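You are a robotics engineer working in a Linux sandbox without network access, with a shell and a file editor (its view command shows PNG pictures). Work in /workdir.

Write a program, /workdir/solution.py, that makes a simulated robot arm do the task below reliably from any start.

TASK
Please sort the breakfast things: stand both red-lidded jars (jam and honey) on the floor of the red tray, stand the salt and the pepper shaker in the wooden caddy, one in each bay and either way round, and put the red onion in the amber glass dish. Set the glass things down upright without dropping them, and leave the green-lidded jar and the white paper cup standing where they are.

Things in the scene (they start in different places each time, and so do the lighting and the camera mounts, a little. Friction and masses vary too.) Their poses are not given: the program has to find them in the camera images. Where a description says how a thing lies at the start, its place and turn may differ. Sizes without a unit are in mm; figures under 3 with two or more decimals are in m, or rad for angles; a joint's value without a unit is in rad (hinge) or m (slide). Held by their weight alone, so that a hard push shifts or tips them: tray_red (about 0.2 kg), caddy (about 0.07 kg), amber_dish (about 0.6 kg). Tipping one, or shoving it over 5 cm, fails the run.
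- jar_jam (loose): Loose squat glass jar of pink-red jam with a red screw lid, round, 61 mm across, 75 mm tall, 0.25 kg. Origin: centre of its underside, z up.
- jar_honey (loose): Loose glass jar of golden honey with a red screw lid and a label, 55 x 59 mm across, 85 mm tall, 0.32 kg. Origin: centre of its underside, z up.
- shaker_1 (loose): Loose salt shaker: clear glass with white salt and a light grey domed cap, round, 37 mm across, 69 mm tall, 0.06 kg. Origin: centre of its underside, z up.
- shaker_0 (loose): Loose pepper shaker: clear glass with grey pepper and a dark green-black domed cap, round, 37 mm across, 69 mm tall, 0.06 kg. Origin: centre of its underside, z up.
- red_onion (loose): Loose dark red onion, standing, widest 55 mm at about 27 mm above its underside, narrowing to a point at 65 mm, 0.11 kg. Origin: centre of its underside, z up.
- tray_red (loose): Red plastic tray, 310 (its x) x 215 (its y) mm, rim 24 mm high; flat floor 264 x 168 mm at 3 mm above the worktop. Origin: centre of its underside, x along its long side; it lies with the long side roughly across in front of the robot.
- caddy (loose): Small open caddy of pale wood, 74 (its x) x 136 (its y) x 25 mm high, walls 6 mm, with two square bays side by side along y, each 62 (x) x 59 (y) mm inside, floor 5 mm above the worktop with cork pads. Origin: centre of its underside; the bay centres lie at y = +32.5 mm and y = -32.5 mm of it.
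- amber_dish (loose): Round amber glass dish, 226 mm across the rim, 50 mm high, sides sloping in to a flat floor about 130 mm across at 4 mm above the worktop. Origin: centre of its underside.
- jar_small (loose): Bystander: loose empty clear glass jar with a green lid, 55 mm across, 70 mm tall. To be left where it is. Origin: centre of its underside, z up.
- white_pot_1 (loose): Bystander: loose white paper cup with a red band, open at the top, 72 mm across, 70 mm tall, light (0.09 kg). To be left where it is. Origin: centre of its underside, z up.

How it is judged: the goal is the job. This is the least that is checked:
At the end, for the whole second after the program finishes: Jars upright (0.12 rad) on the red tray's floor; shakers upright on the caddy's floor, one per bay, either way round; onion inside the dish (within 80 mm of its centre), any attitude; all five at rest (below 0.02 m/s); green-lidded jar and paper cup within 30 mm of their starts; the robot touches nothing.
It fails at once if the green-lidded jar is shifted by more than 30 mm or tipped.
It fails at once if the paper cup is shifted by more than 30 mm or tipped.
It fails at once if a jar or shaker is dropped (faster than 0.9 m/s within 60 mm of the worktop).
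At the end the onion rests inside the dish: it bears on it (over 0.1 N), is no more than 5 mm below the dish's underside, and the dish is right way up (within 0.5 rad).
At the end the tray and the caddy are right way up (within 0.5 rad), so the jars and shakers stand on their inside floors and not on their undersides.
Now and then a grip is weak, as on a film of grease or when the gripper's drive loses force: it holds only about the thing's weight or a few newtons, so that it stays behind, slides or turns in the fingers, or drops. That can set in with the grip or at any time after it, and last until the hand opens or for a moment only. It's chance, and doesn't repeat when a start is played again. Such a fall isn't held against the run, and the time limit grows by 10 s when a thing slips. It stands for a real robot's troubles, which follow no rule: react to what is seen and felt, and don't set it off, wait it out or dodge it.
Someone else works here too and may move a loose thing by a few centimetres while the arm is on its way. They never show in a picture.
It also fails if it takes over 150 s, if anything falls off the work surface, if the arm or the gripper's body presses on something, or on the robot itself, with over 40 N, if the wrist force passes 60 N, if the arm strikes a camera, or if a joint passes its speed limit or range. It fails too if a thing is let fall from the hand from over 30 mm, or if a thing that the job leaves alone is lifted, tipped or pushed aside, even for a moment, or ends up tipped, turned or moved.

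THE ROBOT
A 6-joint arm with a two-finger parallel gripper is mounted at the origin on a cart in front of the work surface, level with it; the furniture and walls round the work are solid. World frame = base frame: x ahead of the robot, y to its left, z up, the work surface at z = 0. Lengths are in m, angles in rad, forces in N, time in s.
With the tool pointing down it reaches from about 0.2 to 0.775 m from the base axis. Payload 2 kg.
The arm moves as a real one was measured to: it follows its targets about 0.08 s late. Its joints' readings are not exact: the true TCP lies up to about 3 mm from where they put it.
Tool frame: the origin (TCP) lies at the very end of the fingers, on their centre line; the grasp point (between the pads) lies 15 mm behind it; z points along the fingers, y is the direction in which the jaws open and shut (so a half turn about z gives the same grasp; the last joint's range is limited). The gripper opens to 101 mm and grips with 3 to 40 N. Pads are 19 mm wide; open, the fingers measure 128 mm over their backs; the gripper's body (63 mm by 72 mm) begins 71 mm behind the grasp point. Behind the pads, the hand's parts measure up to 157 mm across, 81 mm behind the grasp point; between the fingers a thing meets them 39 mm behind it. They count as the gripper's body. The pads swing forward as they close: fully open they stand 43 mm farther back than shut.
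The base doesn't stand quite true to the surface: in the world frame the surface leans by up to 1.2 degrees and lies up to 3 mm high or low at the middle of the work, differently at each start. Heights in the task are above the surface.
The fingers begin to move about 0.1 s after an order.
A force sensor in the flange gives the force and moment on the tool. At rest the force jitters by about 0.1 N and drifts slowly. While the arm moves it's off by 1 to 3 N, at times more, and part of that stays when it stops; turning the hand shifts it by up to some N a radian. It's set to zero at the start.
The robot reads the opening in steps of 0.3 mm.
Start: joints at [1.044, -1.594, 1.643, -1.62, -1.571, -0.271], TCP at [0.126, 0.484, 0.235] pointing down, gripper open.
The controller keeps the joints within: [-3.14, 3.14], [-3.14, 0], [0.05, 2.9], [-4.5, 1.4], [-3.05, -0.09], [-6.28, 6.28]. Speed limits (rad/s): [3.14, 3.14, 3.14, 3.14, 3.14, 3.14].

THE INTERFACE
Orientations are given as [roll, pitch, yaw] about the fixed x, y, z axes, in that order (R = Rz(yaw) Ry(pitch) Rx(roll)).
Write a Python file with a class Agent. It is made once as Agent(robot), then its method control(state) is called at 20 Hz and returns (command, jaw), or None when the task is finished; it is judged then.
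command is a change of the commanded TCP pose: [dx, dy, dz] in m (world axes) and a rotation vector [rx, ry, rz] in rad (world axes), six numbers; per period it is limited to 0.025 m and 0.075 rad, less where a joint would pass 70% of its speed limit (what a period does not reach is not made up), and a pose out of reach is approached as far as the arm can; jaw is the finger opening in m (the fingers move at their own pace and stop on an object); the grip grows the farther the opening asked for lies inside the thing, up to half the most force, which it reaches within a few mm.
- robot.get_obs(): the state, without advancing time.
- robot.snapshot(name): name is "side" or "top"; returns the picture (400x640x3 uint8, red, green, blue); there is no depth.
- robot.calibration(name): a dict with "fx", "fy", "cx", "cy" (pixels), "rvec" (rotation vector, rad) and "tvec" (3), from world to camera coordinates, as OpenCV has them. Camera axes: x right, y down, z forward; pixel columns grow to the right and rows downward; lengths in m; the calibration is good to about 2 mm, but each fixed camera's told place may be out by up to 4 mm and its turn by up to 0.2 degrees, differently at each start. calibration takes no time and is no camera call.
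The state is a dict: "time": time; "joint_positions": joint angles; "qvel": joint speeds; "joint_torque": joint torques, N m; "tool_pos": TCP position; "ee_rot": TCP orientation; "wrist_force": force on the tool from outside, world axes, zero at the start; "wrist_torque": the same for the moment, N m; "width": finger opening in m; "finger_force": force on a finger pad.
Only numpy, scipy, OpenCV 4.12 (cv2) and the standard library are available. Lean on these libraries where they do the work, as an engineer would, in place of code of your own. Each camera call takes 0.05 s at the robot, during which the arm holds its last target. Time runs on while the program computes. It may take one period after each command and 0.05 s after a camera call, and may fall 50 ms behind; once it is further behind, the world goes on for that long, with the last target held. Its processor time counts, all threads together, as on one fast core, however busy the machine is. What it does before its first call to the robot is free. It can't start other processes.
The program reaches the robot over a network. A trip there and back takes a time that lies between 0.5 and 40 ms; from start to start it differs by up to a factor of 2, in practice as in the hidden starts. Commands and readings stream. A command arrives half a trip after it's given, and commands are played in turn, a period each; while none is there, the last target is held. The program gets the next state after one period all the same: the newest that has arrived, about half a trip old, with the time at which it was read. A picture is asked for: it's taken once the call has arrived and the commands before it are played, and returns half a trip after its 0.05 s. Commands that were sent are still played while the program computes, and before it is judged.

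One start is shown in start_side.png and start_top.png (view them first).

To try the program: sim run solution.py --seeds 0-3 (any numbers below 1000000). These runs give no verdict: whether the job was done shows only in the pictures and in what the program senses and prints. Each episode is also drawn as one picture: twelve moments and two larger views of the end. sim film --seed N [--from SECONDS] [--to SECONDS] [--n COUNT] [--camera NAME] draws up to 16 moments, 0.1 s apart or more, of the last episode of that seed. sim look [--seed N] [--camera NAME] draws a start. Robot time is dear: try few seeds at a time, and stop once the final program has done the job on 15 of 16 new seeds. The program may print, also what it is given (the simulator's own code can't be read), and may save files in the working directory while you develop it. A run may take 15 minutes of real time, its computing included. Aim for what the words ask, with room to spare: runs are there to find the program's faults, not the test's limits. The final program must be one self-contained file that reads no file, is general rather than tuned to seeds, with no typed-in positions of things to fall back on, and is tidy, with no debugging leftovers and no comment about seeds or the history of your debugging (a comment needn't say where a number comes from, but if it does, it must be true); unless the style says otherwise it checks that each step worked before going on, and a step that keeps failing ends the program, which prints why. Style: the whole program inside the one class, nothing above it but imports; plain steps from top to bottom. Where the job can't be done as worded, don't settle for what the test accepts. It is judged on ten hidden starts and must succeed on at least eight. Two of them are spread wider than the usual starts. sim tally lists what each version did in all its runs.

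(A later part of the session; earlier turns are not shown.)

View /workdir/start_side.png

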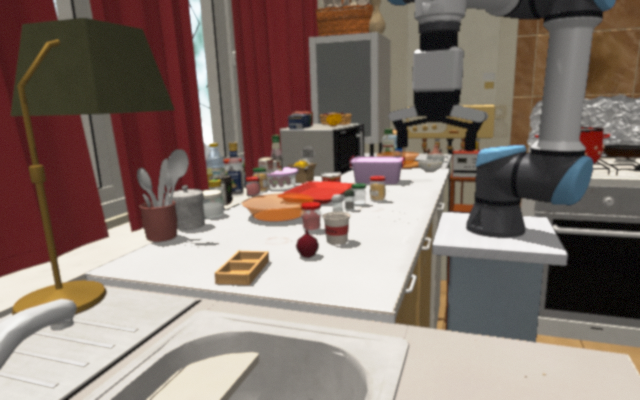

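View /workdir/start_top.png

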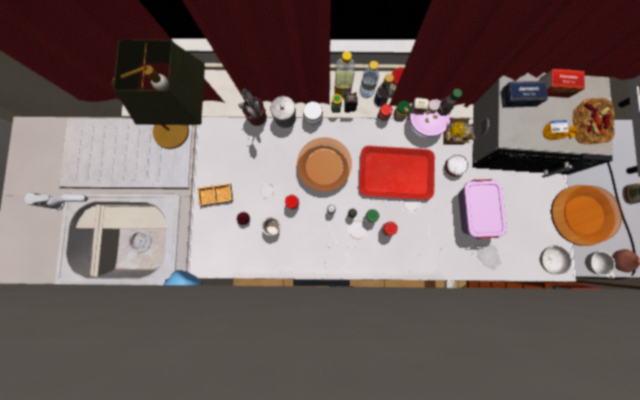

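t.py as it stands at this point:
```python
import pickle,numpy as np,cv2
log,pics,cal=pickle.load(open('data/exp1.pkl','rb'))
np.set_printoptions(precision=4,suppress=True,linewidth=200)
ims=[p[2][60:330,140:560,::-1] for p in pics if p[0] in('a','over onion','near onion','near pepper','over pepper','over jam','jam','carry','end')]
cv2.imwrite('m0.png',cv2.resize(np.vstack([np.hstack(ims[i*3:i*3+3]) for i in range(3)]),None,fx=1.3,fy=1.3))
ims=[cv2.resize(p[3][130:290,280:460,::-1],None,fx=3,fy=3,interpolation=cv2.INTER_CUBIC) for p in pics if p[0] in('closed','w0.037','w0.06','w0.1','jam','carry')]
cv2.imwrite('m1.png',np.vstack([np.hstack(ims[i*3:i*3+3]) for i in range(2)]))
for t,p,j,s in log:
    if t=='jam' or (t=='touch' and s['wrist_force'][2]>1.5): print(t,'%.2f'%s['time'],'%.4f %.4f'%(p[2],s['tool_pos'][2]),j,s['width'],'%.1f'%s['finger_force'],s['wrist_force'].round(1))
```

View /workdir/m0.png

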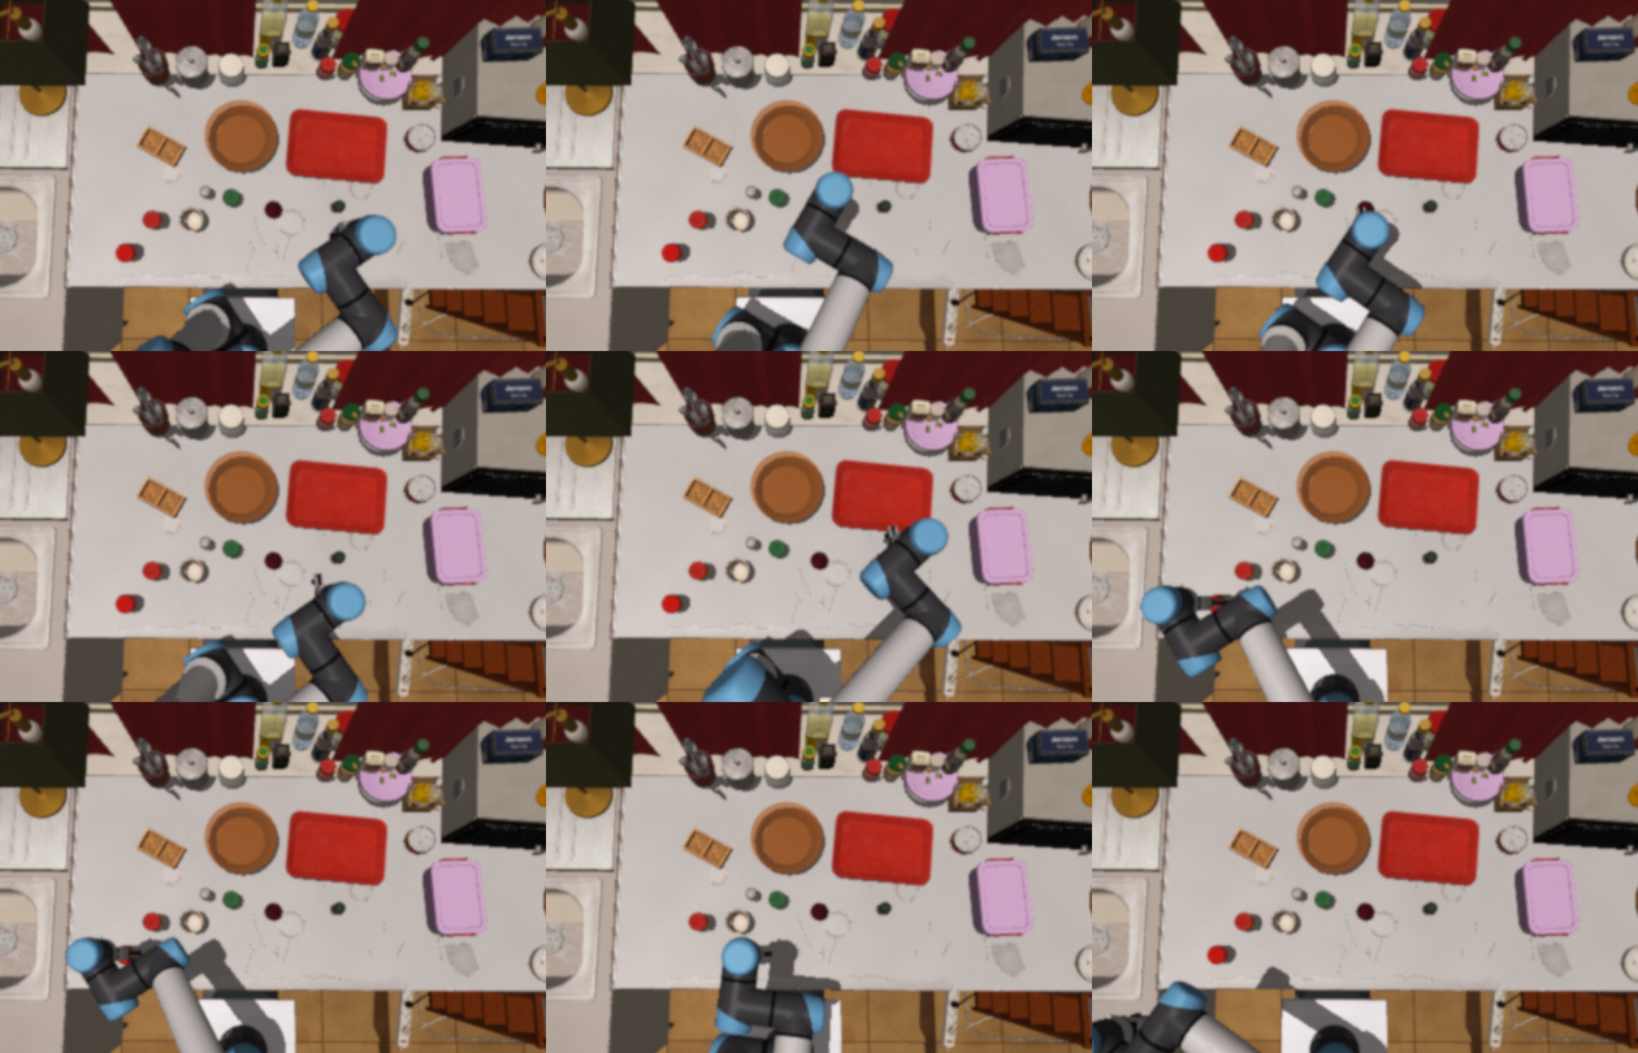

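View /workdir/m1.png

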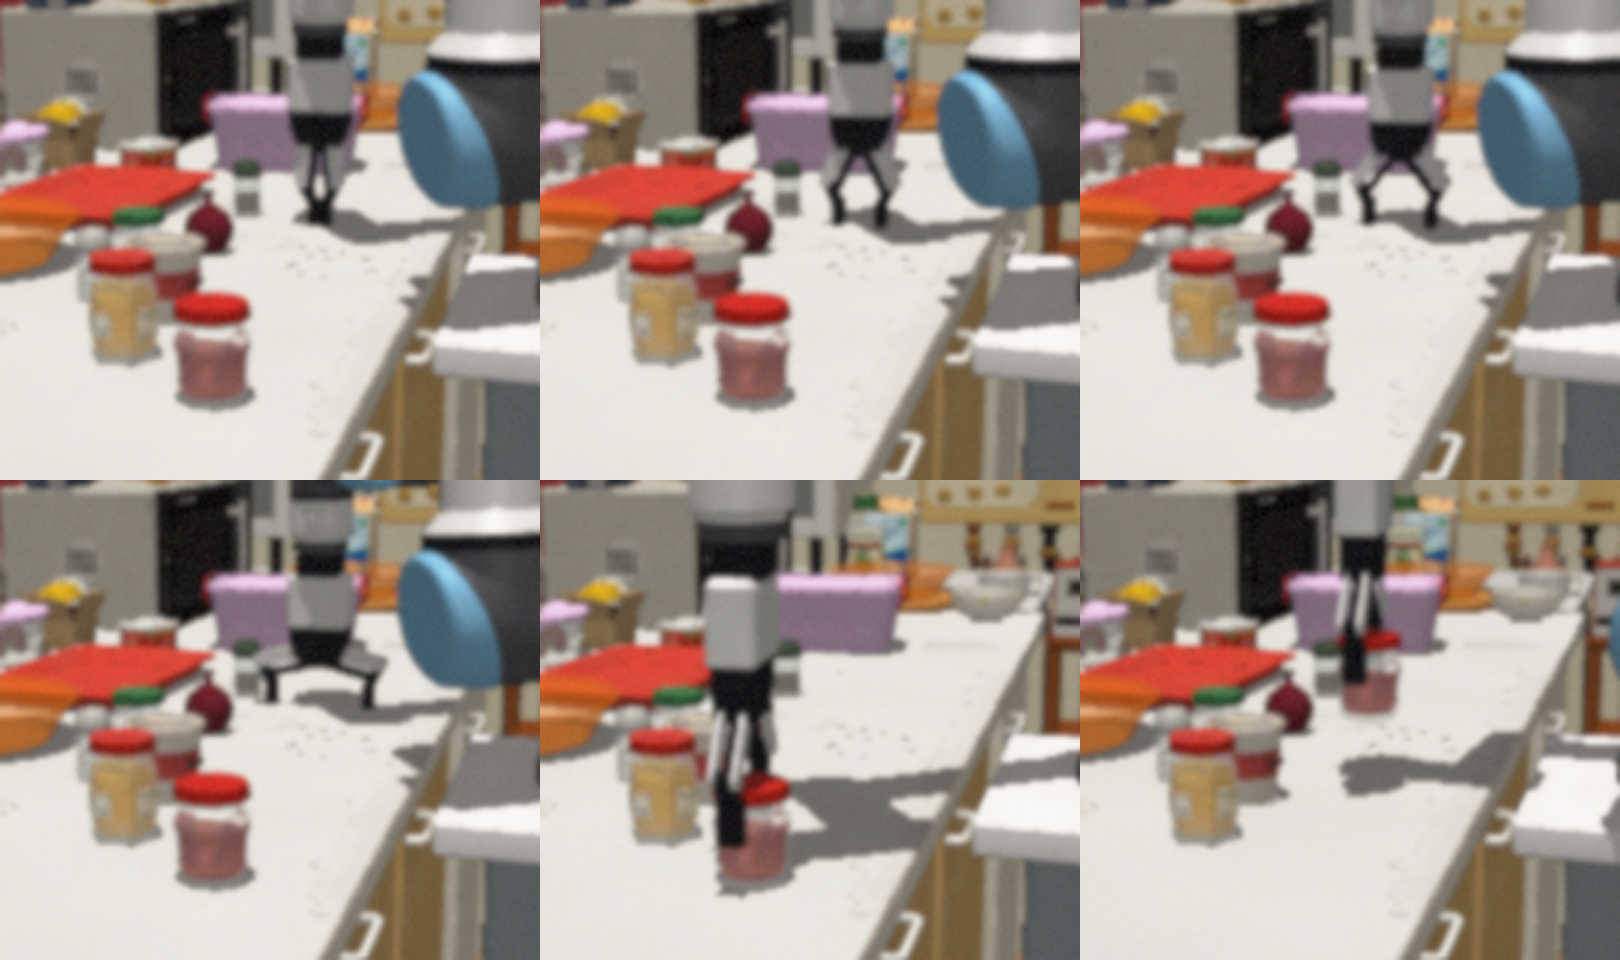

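```bash
cd /workdir; cat > t.py <<'E'
import pickle,numpy as np,cv2
log,pics,cal=pickle.load(open('data/exp1.pkl','rb'))
np.set_printoptions(precision=4,suppress=True,linewidth=200)
def proj(n,P):
    c=cal[n];K=np.array([[c['fx'],0,c['cx']],[0,c['fy'],c['cy']],[0,0,1]])
    return cv2.projectPoints(np.array(P,float).reshape(-1,3),c['rvec'],c['tvec'],K,None)[0][:,0]
out=[]
for t,st,top,side in pics:
    if t in('start','jam','carry','end','closed','w0.1'):
        p=st['tool_pos'] if t not in('start','end') else np.array([.29,.345,.035])
        row=[]
        for n,im in(('side',side),('top',top)):
            c=proj(n,p+[0,0,.03])[0]; x0,y0=int(c[0])-40,int(c[1])-40
            z=cv2.resize(im[y0:y0+80,x0:x0+80,::-1],None,fx=5,fy=5,interpolation=cv2.INTER_CUBIC)
            for q in proj(n,[p+[0,0,h] for h in(-.035,0,.04,.1)]):
                cv2.circle(z,(int((q[0]-x0+.5)*5),int((q[1]-y0+.5)*5)),2,(0,255,0),-1)
            row.append(z)
        out.append(np.hstack(row))
cv2.imwrite('m0.png',np.vstack([np.hstack(out[i*2:i*2+2]) for i in range(3)]))
E
python3 t.py
```

View /workdir/m0.png

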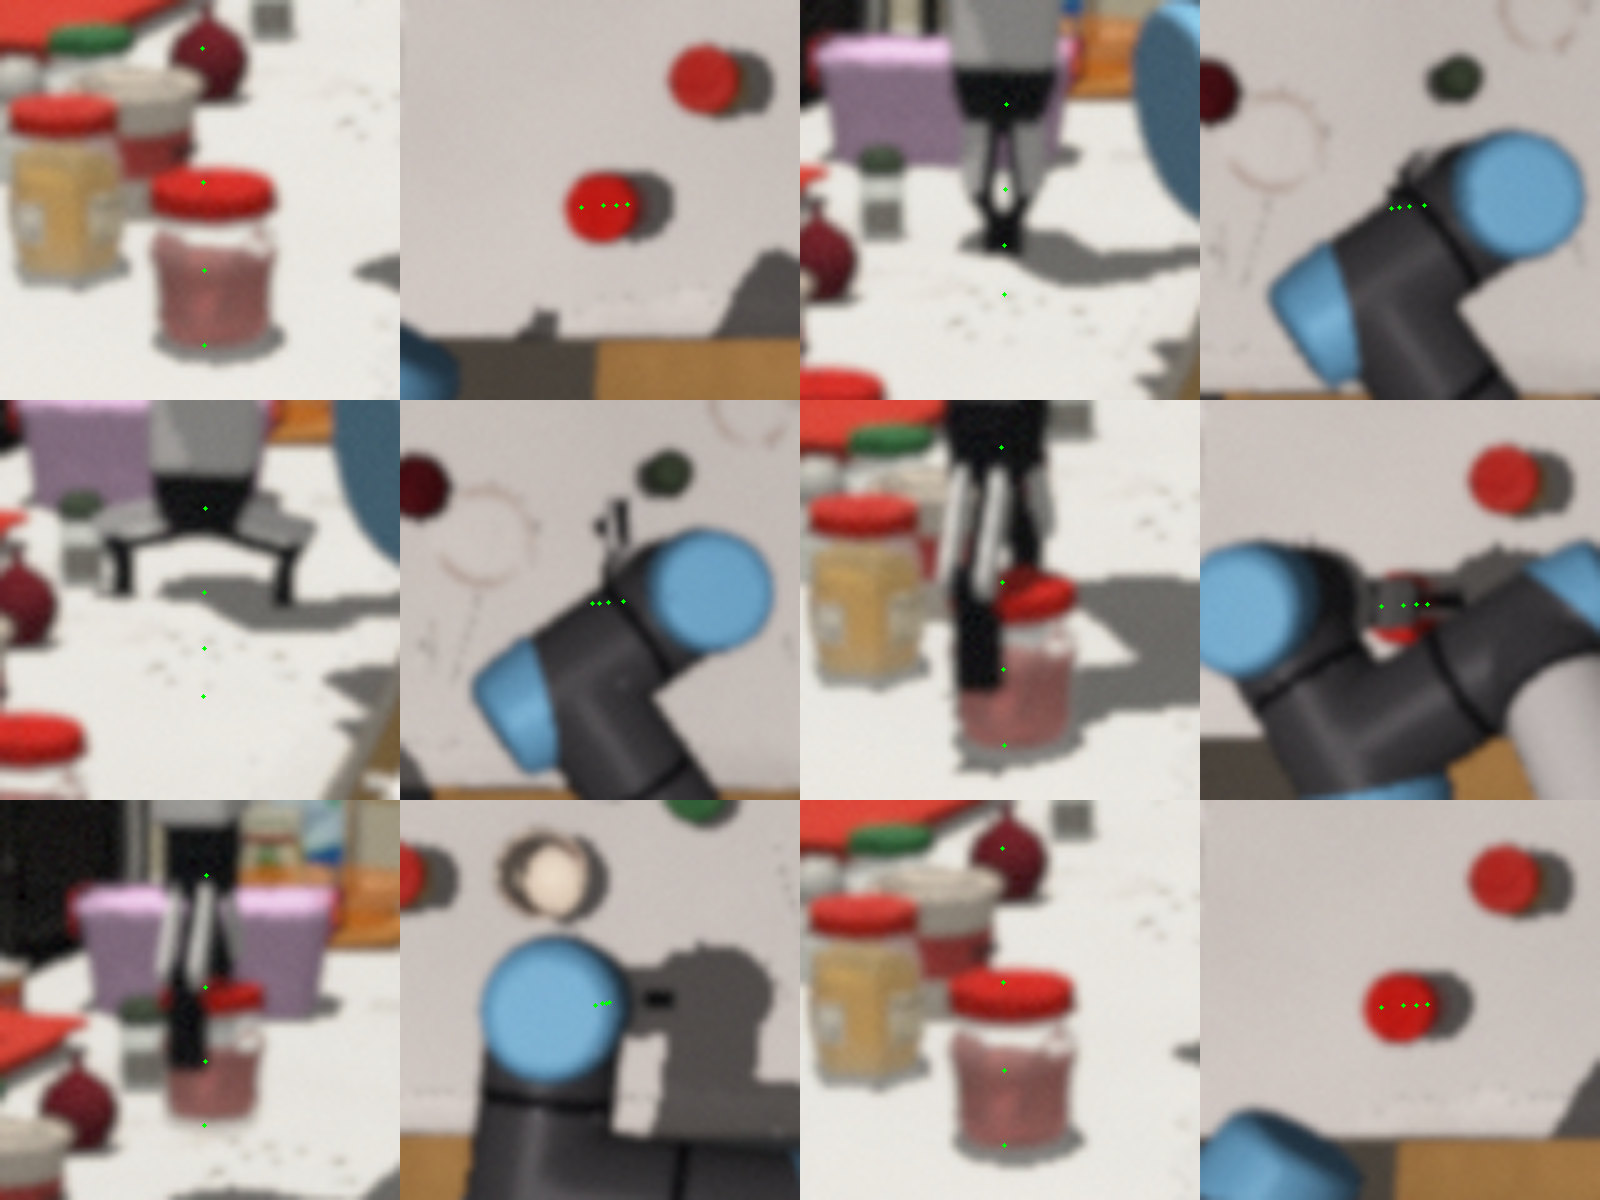

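```bash
cd /workdir; for s in $(seq 40 99); do f=$(sim look --seed $s --camera top | awk '{print $2}'); mv $f looks/top_$s.png; done; rm pics/look_*; cat > reg.py <<'E'
import pickle,numpy as np,cv2
log,pics,cal=pickle.load(open('data/exp1.pkl','rb'))
c=cal['top'];K=np.array([[c['fx'],0,c['cx']],[0,c['fy'],c['cy']],[0,0,1]]);R=cv2.Rodrigues(c['rvec'])[0]
Hi=np.linalg.inv(K@np.c_[R[:,:2],c['tvec']])
sift=cv2.SIFT_create(contrastThreshold=.02)
def feat(s):
    g=cv2.imread(f'looks/top_{s}.png',0); m=np.zeros_like(g); m[95:285]=255; m[135:260,190:460]=0
    return sift.detectAndCompute(g,m)
k0,d0=feat(0);out={}
for s in range(100):
    k,d=feat(s); ms=[a for a,b in cv2.BFMatcher().knnMatch(d0,d,2) if a.distance<.75*b.distance]
    p0=np.array([k0[m.queryIdx].pt for m in ms]);p=np.array([k[m.trainIdx].pt for m in ms])
    P=np.c_[cv2.perspectiveTransform(p0[None],Hi)[0],np.zeros(len(p0))]
    ok,r,t,inl=cv2.solvePnPRansac(P,p,K,None,c['rvec'].copy().reshape(3,1),c['tvec'].copy().reshape(3,1),True,300,2.0)
    C=-cv2.Rodrigues(r)[0].T@t
    if abs(C.ravel()-[.32,0,1.34]).max()>.08: print(s,len(inl),C.ravel())
    out[s]=dict(c,rvec=r.ravel(),tvec=t.ravel())
pickle.dump(out,open('data/cals.pkl','wb'))
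# wrist cap
from scipy.optimize import least_squares
obs=[]
for t,st,top,side in pics[1:-1]:
    f=top.astype(float); m=((f[...,2]-f[...,0]>45)).astype(np.uint8)
    p=cv2.projectPoints(st['tool_pos']+[0,0,.385],c['rvec'],c['tvec'],K,None)[0].ravel()
    n,l,S,C=cv2.connectedComponentsWithStats(m); i=np.argmin(np.linalg.norm(C-p,axis=1)); obs.append((st['tool_pos'],C[i])); print(t,S[i],C[i]-p)
f=lambda x:np.concatenate([cv2.projectPoints(P+x,c['rvec'],c['tvec'],K,None)[0].ravel()-q for P,q in obs])
r=least_squares(f,[0,0,.38]);print(r.x,r.fun.round(2))
E
python3 reg.py
```

```text
35 118 [ 4.02276949e-01 -1.20229150e-03  1.38865720e+00]
71 60 [0.21637891 0.01286948 1.3226363 ]
a [414 226  30  29 702] [-2.00065047 -1.03371101]
closed [400 230  26  24 491] [-1.78359978 -0.74036905]
w0.037 [399 230  26  24 486] [-1.72415272 -0.76511506]
w0.06 [399 230  25  24 480] [-1.81816759 -0.76664574]
w0.08 [398 230  25  24 471] [-1.78419538 -0.69015706]
w0.1 [397 231  24  23 448] [-1.65299021 -0.67214635]
over onion [348 193  28  27 593] [-1.0060431  -0.34340838]
near onion [340 223  29  28 625] [-1.01635914 -0.6115641 ]
near pepper [392 239  29  28 649] [-1.64126251 -0.99835946]
over pepper [420 190  29  27 605] [-1.80173511 -0.35814324]
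over jam [178 241  28  29 610] [ 0.36120657 -1.15416147]
jam [191 242  25  26 514] [ 0.18904876 -1.00175801]
carry [275 242  28  28 611] [-0.11177653 -0.85599158]
[0.0022948  0.00224746 0.37636206] [-0.07  0.17  0.18 -0.    0.14  0.03  0.25  0.03  0.24 -0.04  0.15 -0.04
 -0.24 -0.11 -0.17 -0.17 -0.12  0.03 -0.2  -0.06  0.17  0.16  0.18  0.11
 -0.38 -0.12]
```

```bash
cd /workdir; cat > t.py <<'E'
import pickle,numpy as np,cv2
cals=pickle.load(open('data/cals.pkl','rb'))
def bird(s,z=.06):
    c=cals[s];R=cv2.Rodrigues(c['rvec'])[0];K=np.array([[c['fx'],0,c['cx']],[0,c['fy'],c['cy']],[0,0,1]])
    A=np.array([[0,-.002,.62],[-.002,0,.5],[0,0,z],[0,0,1]])
    H=K@np.c_[R,c['tvec']]@A
    return cv2.warpPerspective(cv2.imread(f'looks/top_{s}.png'),H,(500,210),flags=cv2.INTER_CUBIC|cv2.WARP_INVERSE_MAP)
ims=[cv2.resize(bird(s),None,fx=1.6,fy=1.6,interpolation=cv2.INTER_CUBIC) for s in (2,3,11,14,20,23,25,8)]
cv2.imwrite('m0.png',np.vstack([np.hstack(ims[i*2:i*2+2]) for i in range(4)]))
E
python3 t.py
```

View /workdir/m0.png

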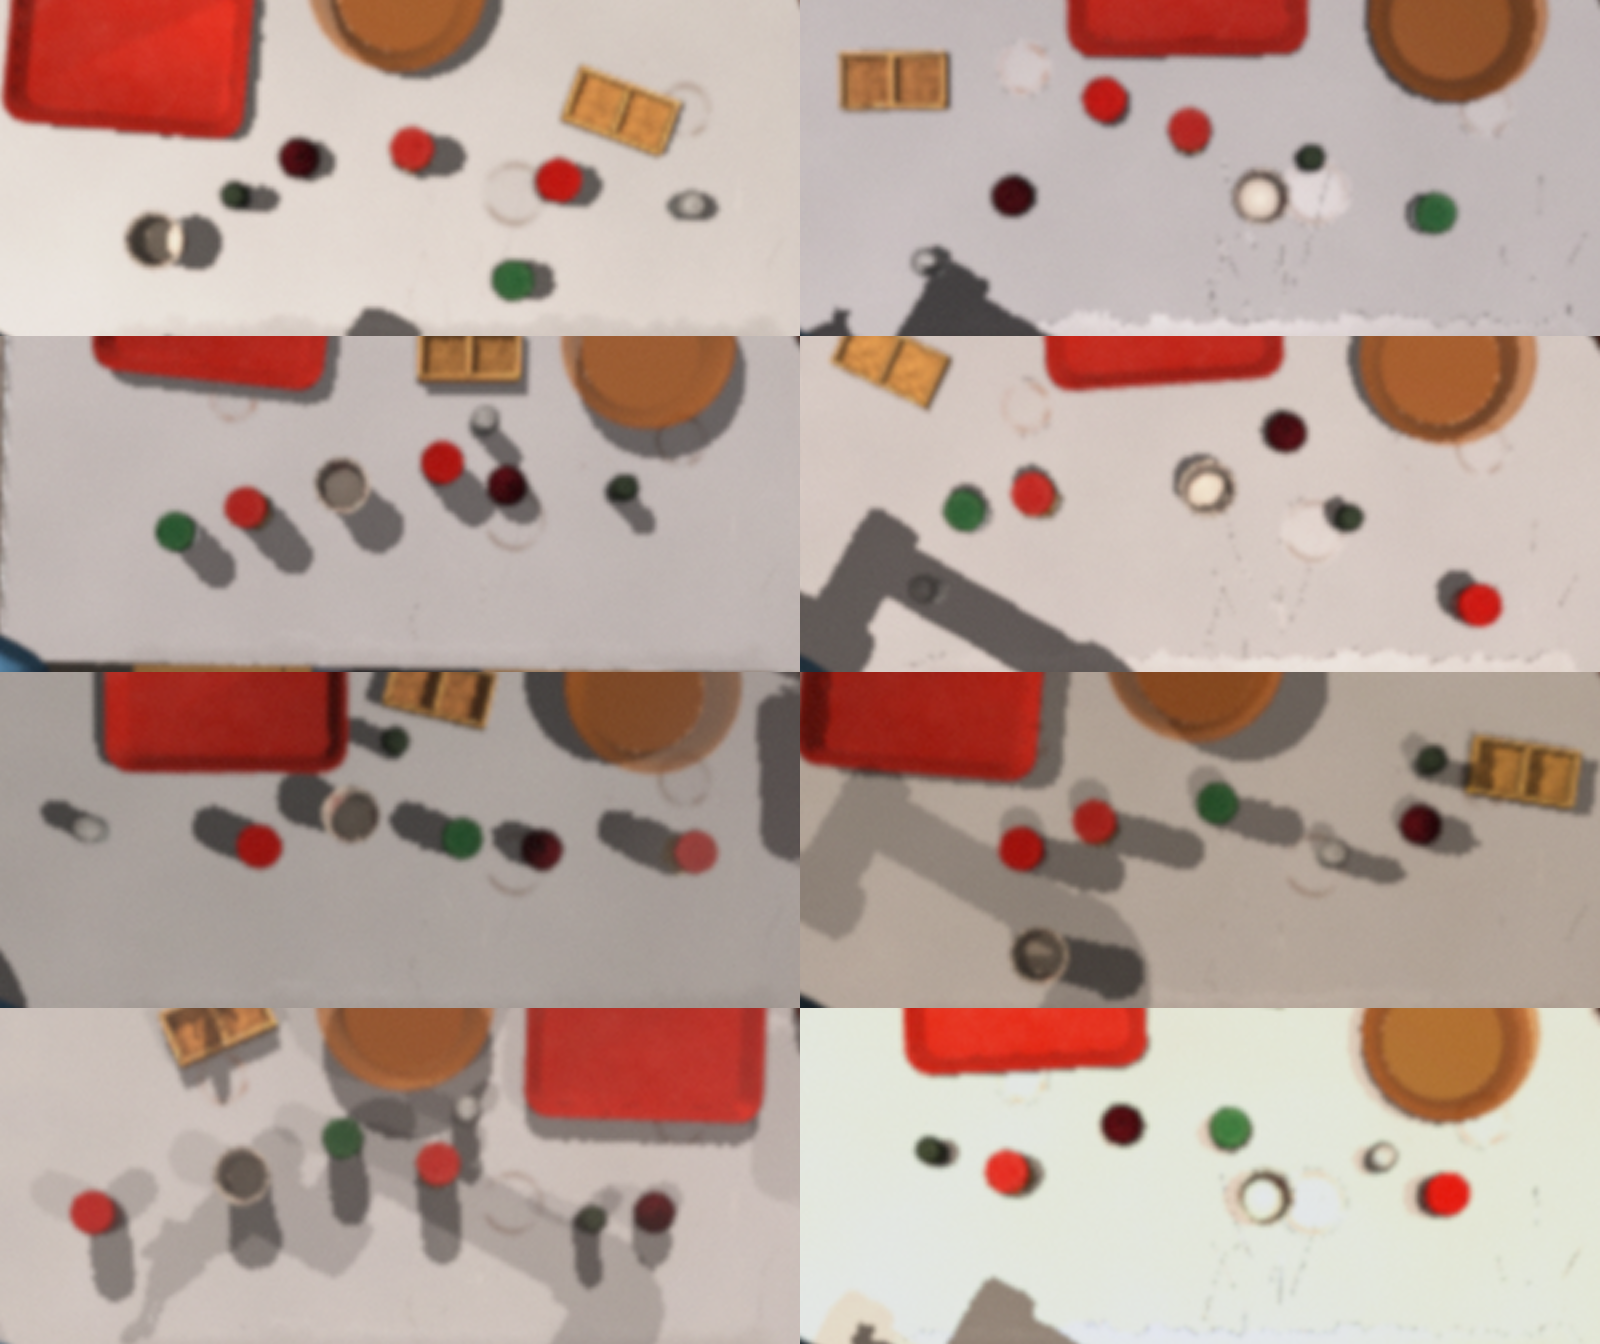

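```bash
cd /workdir; cat > det.py <<'E'
import pickle,numpy as np,cv2,time,sys
cals=pickle.load(open('data/cals.pkl','rb'))
X1,Y1,S=.82,.58,.002
def bird(s,z=.06):
    c=cals[s];R=cv2.Rodrigues(c['rvec'])[0];K=np.array([[c['fx'],0,c['cx']],[0,c['fy'],c['cy']],[0,0,1]])
    A=np.array([[0,-S,X1],[-S,0,Y1],[0,0,z],[0,0,1]])
    H=K@np.c_[R,c['tvec']]@A
    return cv2.warpPerspective(cv2.imread(f'looks/top_{s}.png')[...,::-1].astype(np.float32),H,(580,320),flags=cv2.INTER_CUBIC|cv2.WARP_INVERSE_MAP)
def radial(F,prof):
    P=np.pad(F,25,'edge');h,w=F.shape;o=[]
    for a in np.arange(16)*np.pi/8:
        o.append(sum(k*cv2.getRectSubPix(P,(w,h),((w-1)/2+25+r/2*np.cos(a),(h-1)/2+25+r/2*np.sin(a))) for r,k in prof))
    o=np.sort(np.array(o),0)
    return o[:10].mean(0)
crops={};rows=[]
gx,gy=np.meshgrid(X1-S*np.arange(320),Y1-S*np.arange(580),indexing='ij')
for s in range(100):
    im=bird(s); t=time.time()
    f=np.clip(im,0,None)/np.median(im[150:300,50:530].reshape(-1,3),0); r,g,b=f.transpose(2,0,1); 
    L=np.log(f.mean(2)+.1); red=(r-g)/(r+g+.1)-abs(g-b)/(r+g+.1); green=(g-(r+b)/2)/(g+.1)
    free=(np.hypot(gx,gy)<.76)&(gx>.21)&(abs(gy)<.5)
    warm=(((r-b)/(r+b+.1))>.2).astype(np.uint8)
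    n,l,St,C=cv2.connectedComponentsWithStats(cv2.morphologyEx(warm,cv2.MORPH_OPEN,np.ones((7,7))))
    free&=cv2.dilate(np.isin(l,[i for i in range(1,n) if St[i,4]>1700]).astype(np.uint8),np.ones((13,13)))==0
    dark=np.clip(1-np.maximum(r,g),0,1)
    spec=[('jar',red*np.clip(r*1.5,0,1),[(21,1),(33,-1)],2,.05),('green',green,[(21,1),(33,-1)],1,.05),('onion',red*dark+.3*dark,[(20,1),(33,-1)],1,.05),
      ('pepper',green*2-L*.5,[(11,1),(23,-1)],1,.04),('cup',L,[(35,1),(28,-1)],1,.06),('salt',L,[(5,.8),(15,-1),(23,.2)],1,.04)]
    row=[]
    for name,F,prof,k,ex in spec:
        sc=radial(F.astype(np.float32),prof)
        for j in range(k):
            i=np.unravel_index(np.argmax(np.where(free,sc,-9)),sc.shape); v=sc[i]
            free&=np.hypot(gx-gx[i],gy-gy[i])>ex
            c=cv2.resize(cv2.getRectSubPix(np.clip(im[...,::-1],0,255).astype(np.uint8),(48,48),(float(i[1]),float(i[0]))),None,fx=2.5,fy=2.5,interpolation=cv2.INTER_CUBIC)
            cv2.circle(c,(60,60),1,(255,255,0),-1); cv2.putText(c,str(s),(0,12),0,.45,(255,0,0))
            if j==k-1: crops.setdefault(name,[]).append(c)
        row.append((v,sc,gx[i],gy[i]))
    rows.append([(v,sc[free].max(),x,y) for v,sc,x,y in row])
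print(time.time()-t)
rows=np.array(rows)
for j,n in enumerate(crops):
    a=rows[:,j]; o=np.argsort(a[:,0]-a[:,1])[:6]; rr=np.hypot(a[:,2],a[:,3])
    print(n,'min',a[:,0].min().round(2),'max2',a[:,1].max().round(2),[(int(i),*a[i,:2].round(2).tolist()) for i in o],rr.min().round(2),rr.max().round(2),a[:,2].min().round(2))
    cv2.imwrite(f'c_{n}.png',np.vstack([np.hstack(crops[n][i*10:i*10+10]) for i in range(10)]))
E
python3 det.py
```

View /workdir/c_salt.png

View /workdir/c_cup.png

```text
0.2498784065246582
jar min 0.18 max2 0.04 [(69, 0.18, 0.0), (71, 0.21, 0.01), (70, 0.26, 0.0), (20, 0.28, 0.0), (79, 0.32, 0.0), (54, 0.33, 0.0)] 0.43 0.58 0.29
green min 0.14 max2 0.14 [(70, 0.16, 0.07), (85, 0.21, 0.08), (72, 0.21, 0.08), (90, 0.21, 0.08), (71, 0.14, 0.01), (21, 0.21, 0.08)] 0.31 0.5 0.27
onion min 0.14 max2 0.1 [(71, 0.14, 0.01), (97, 0.21, 0.07), (68, 0.23, 0.08), (60, 0.22, 0.06), (25, 0.22, 0.06), (86, 0.21, 0.04)] 0.42 0.59 0.3
pepper min 0.36 max2 0.21 [(35, 0.37, 0.13), (25, 0.39, 0.12), (90, 0.36, 0.09), (71, 0.41, 0.11), (97, 0.42, 0.13), (68, 0.42, 0.11)] 0.42 0.6 0.28
cup min 0.03 max2 0.23 [(10, 0.05, 0.05), (47, 0.05, 0.04), (81, 0.06, 0.05), (19, 0.08, 0.07), (49, 0.08, 0.07), (41, 0.05, 0.04)] 0.29 0.55 0.21
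salt min 0.07 max2 0.2 [(70, 0.1, 0.09), (93, 0.08, 0.07), (14, 0.12, 0.11), (97, 0.14, 0.12), (86, 0.1, 0.08), (87, 0.11, 0.08)] 0.32 0.76 0.21
```

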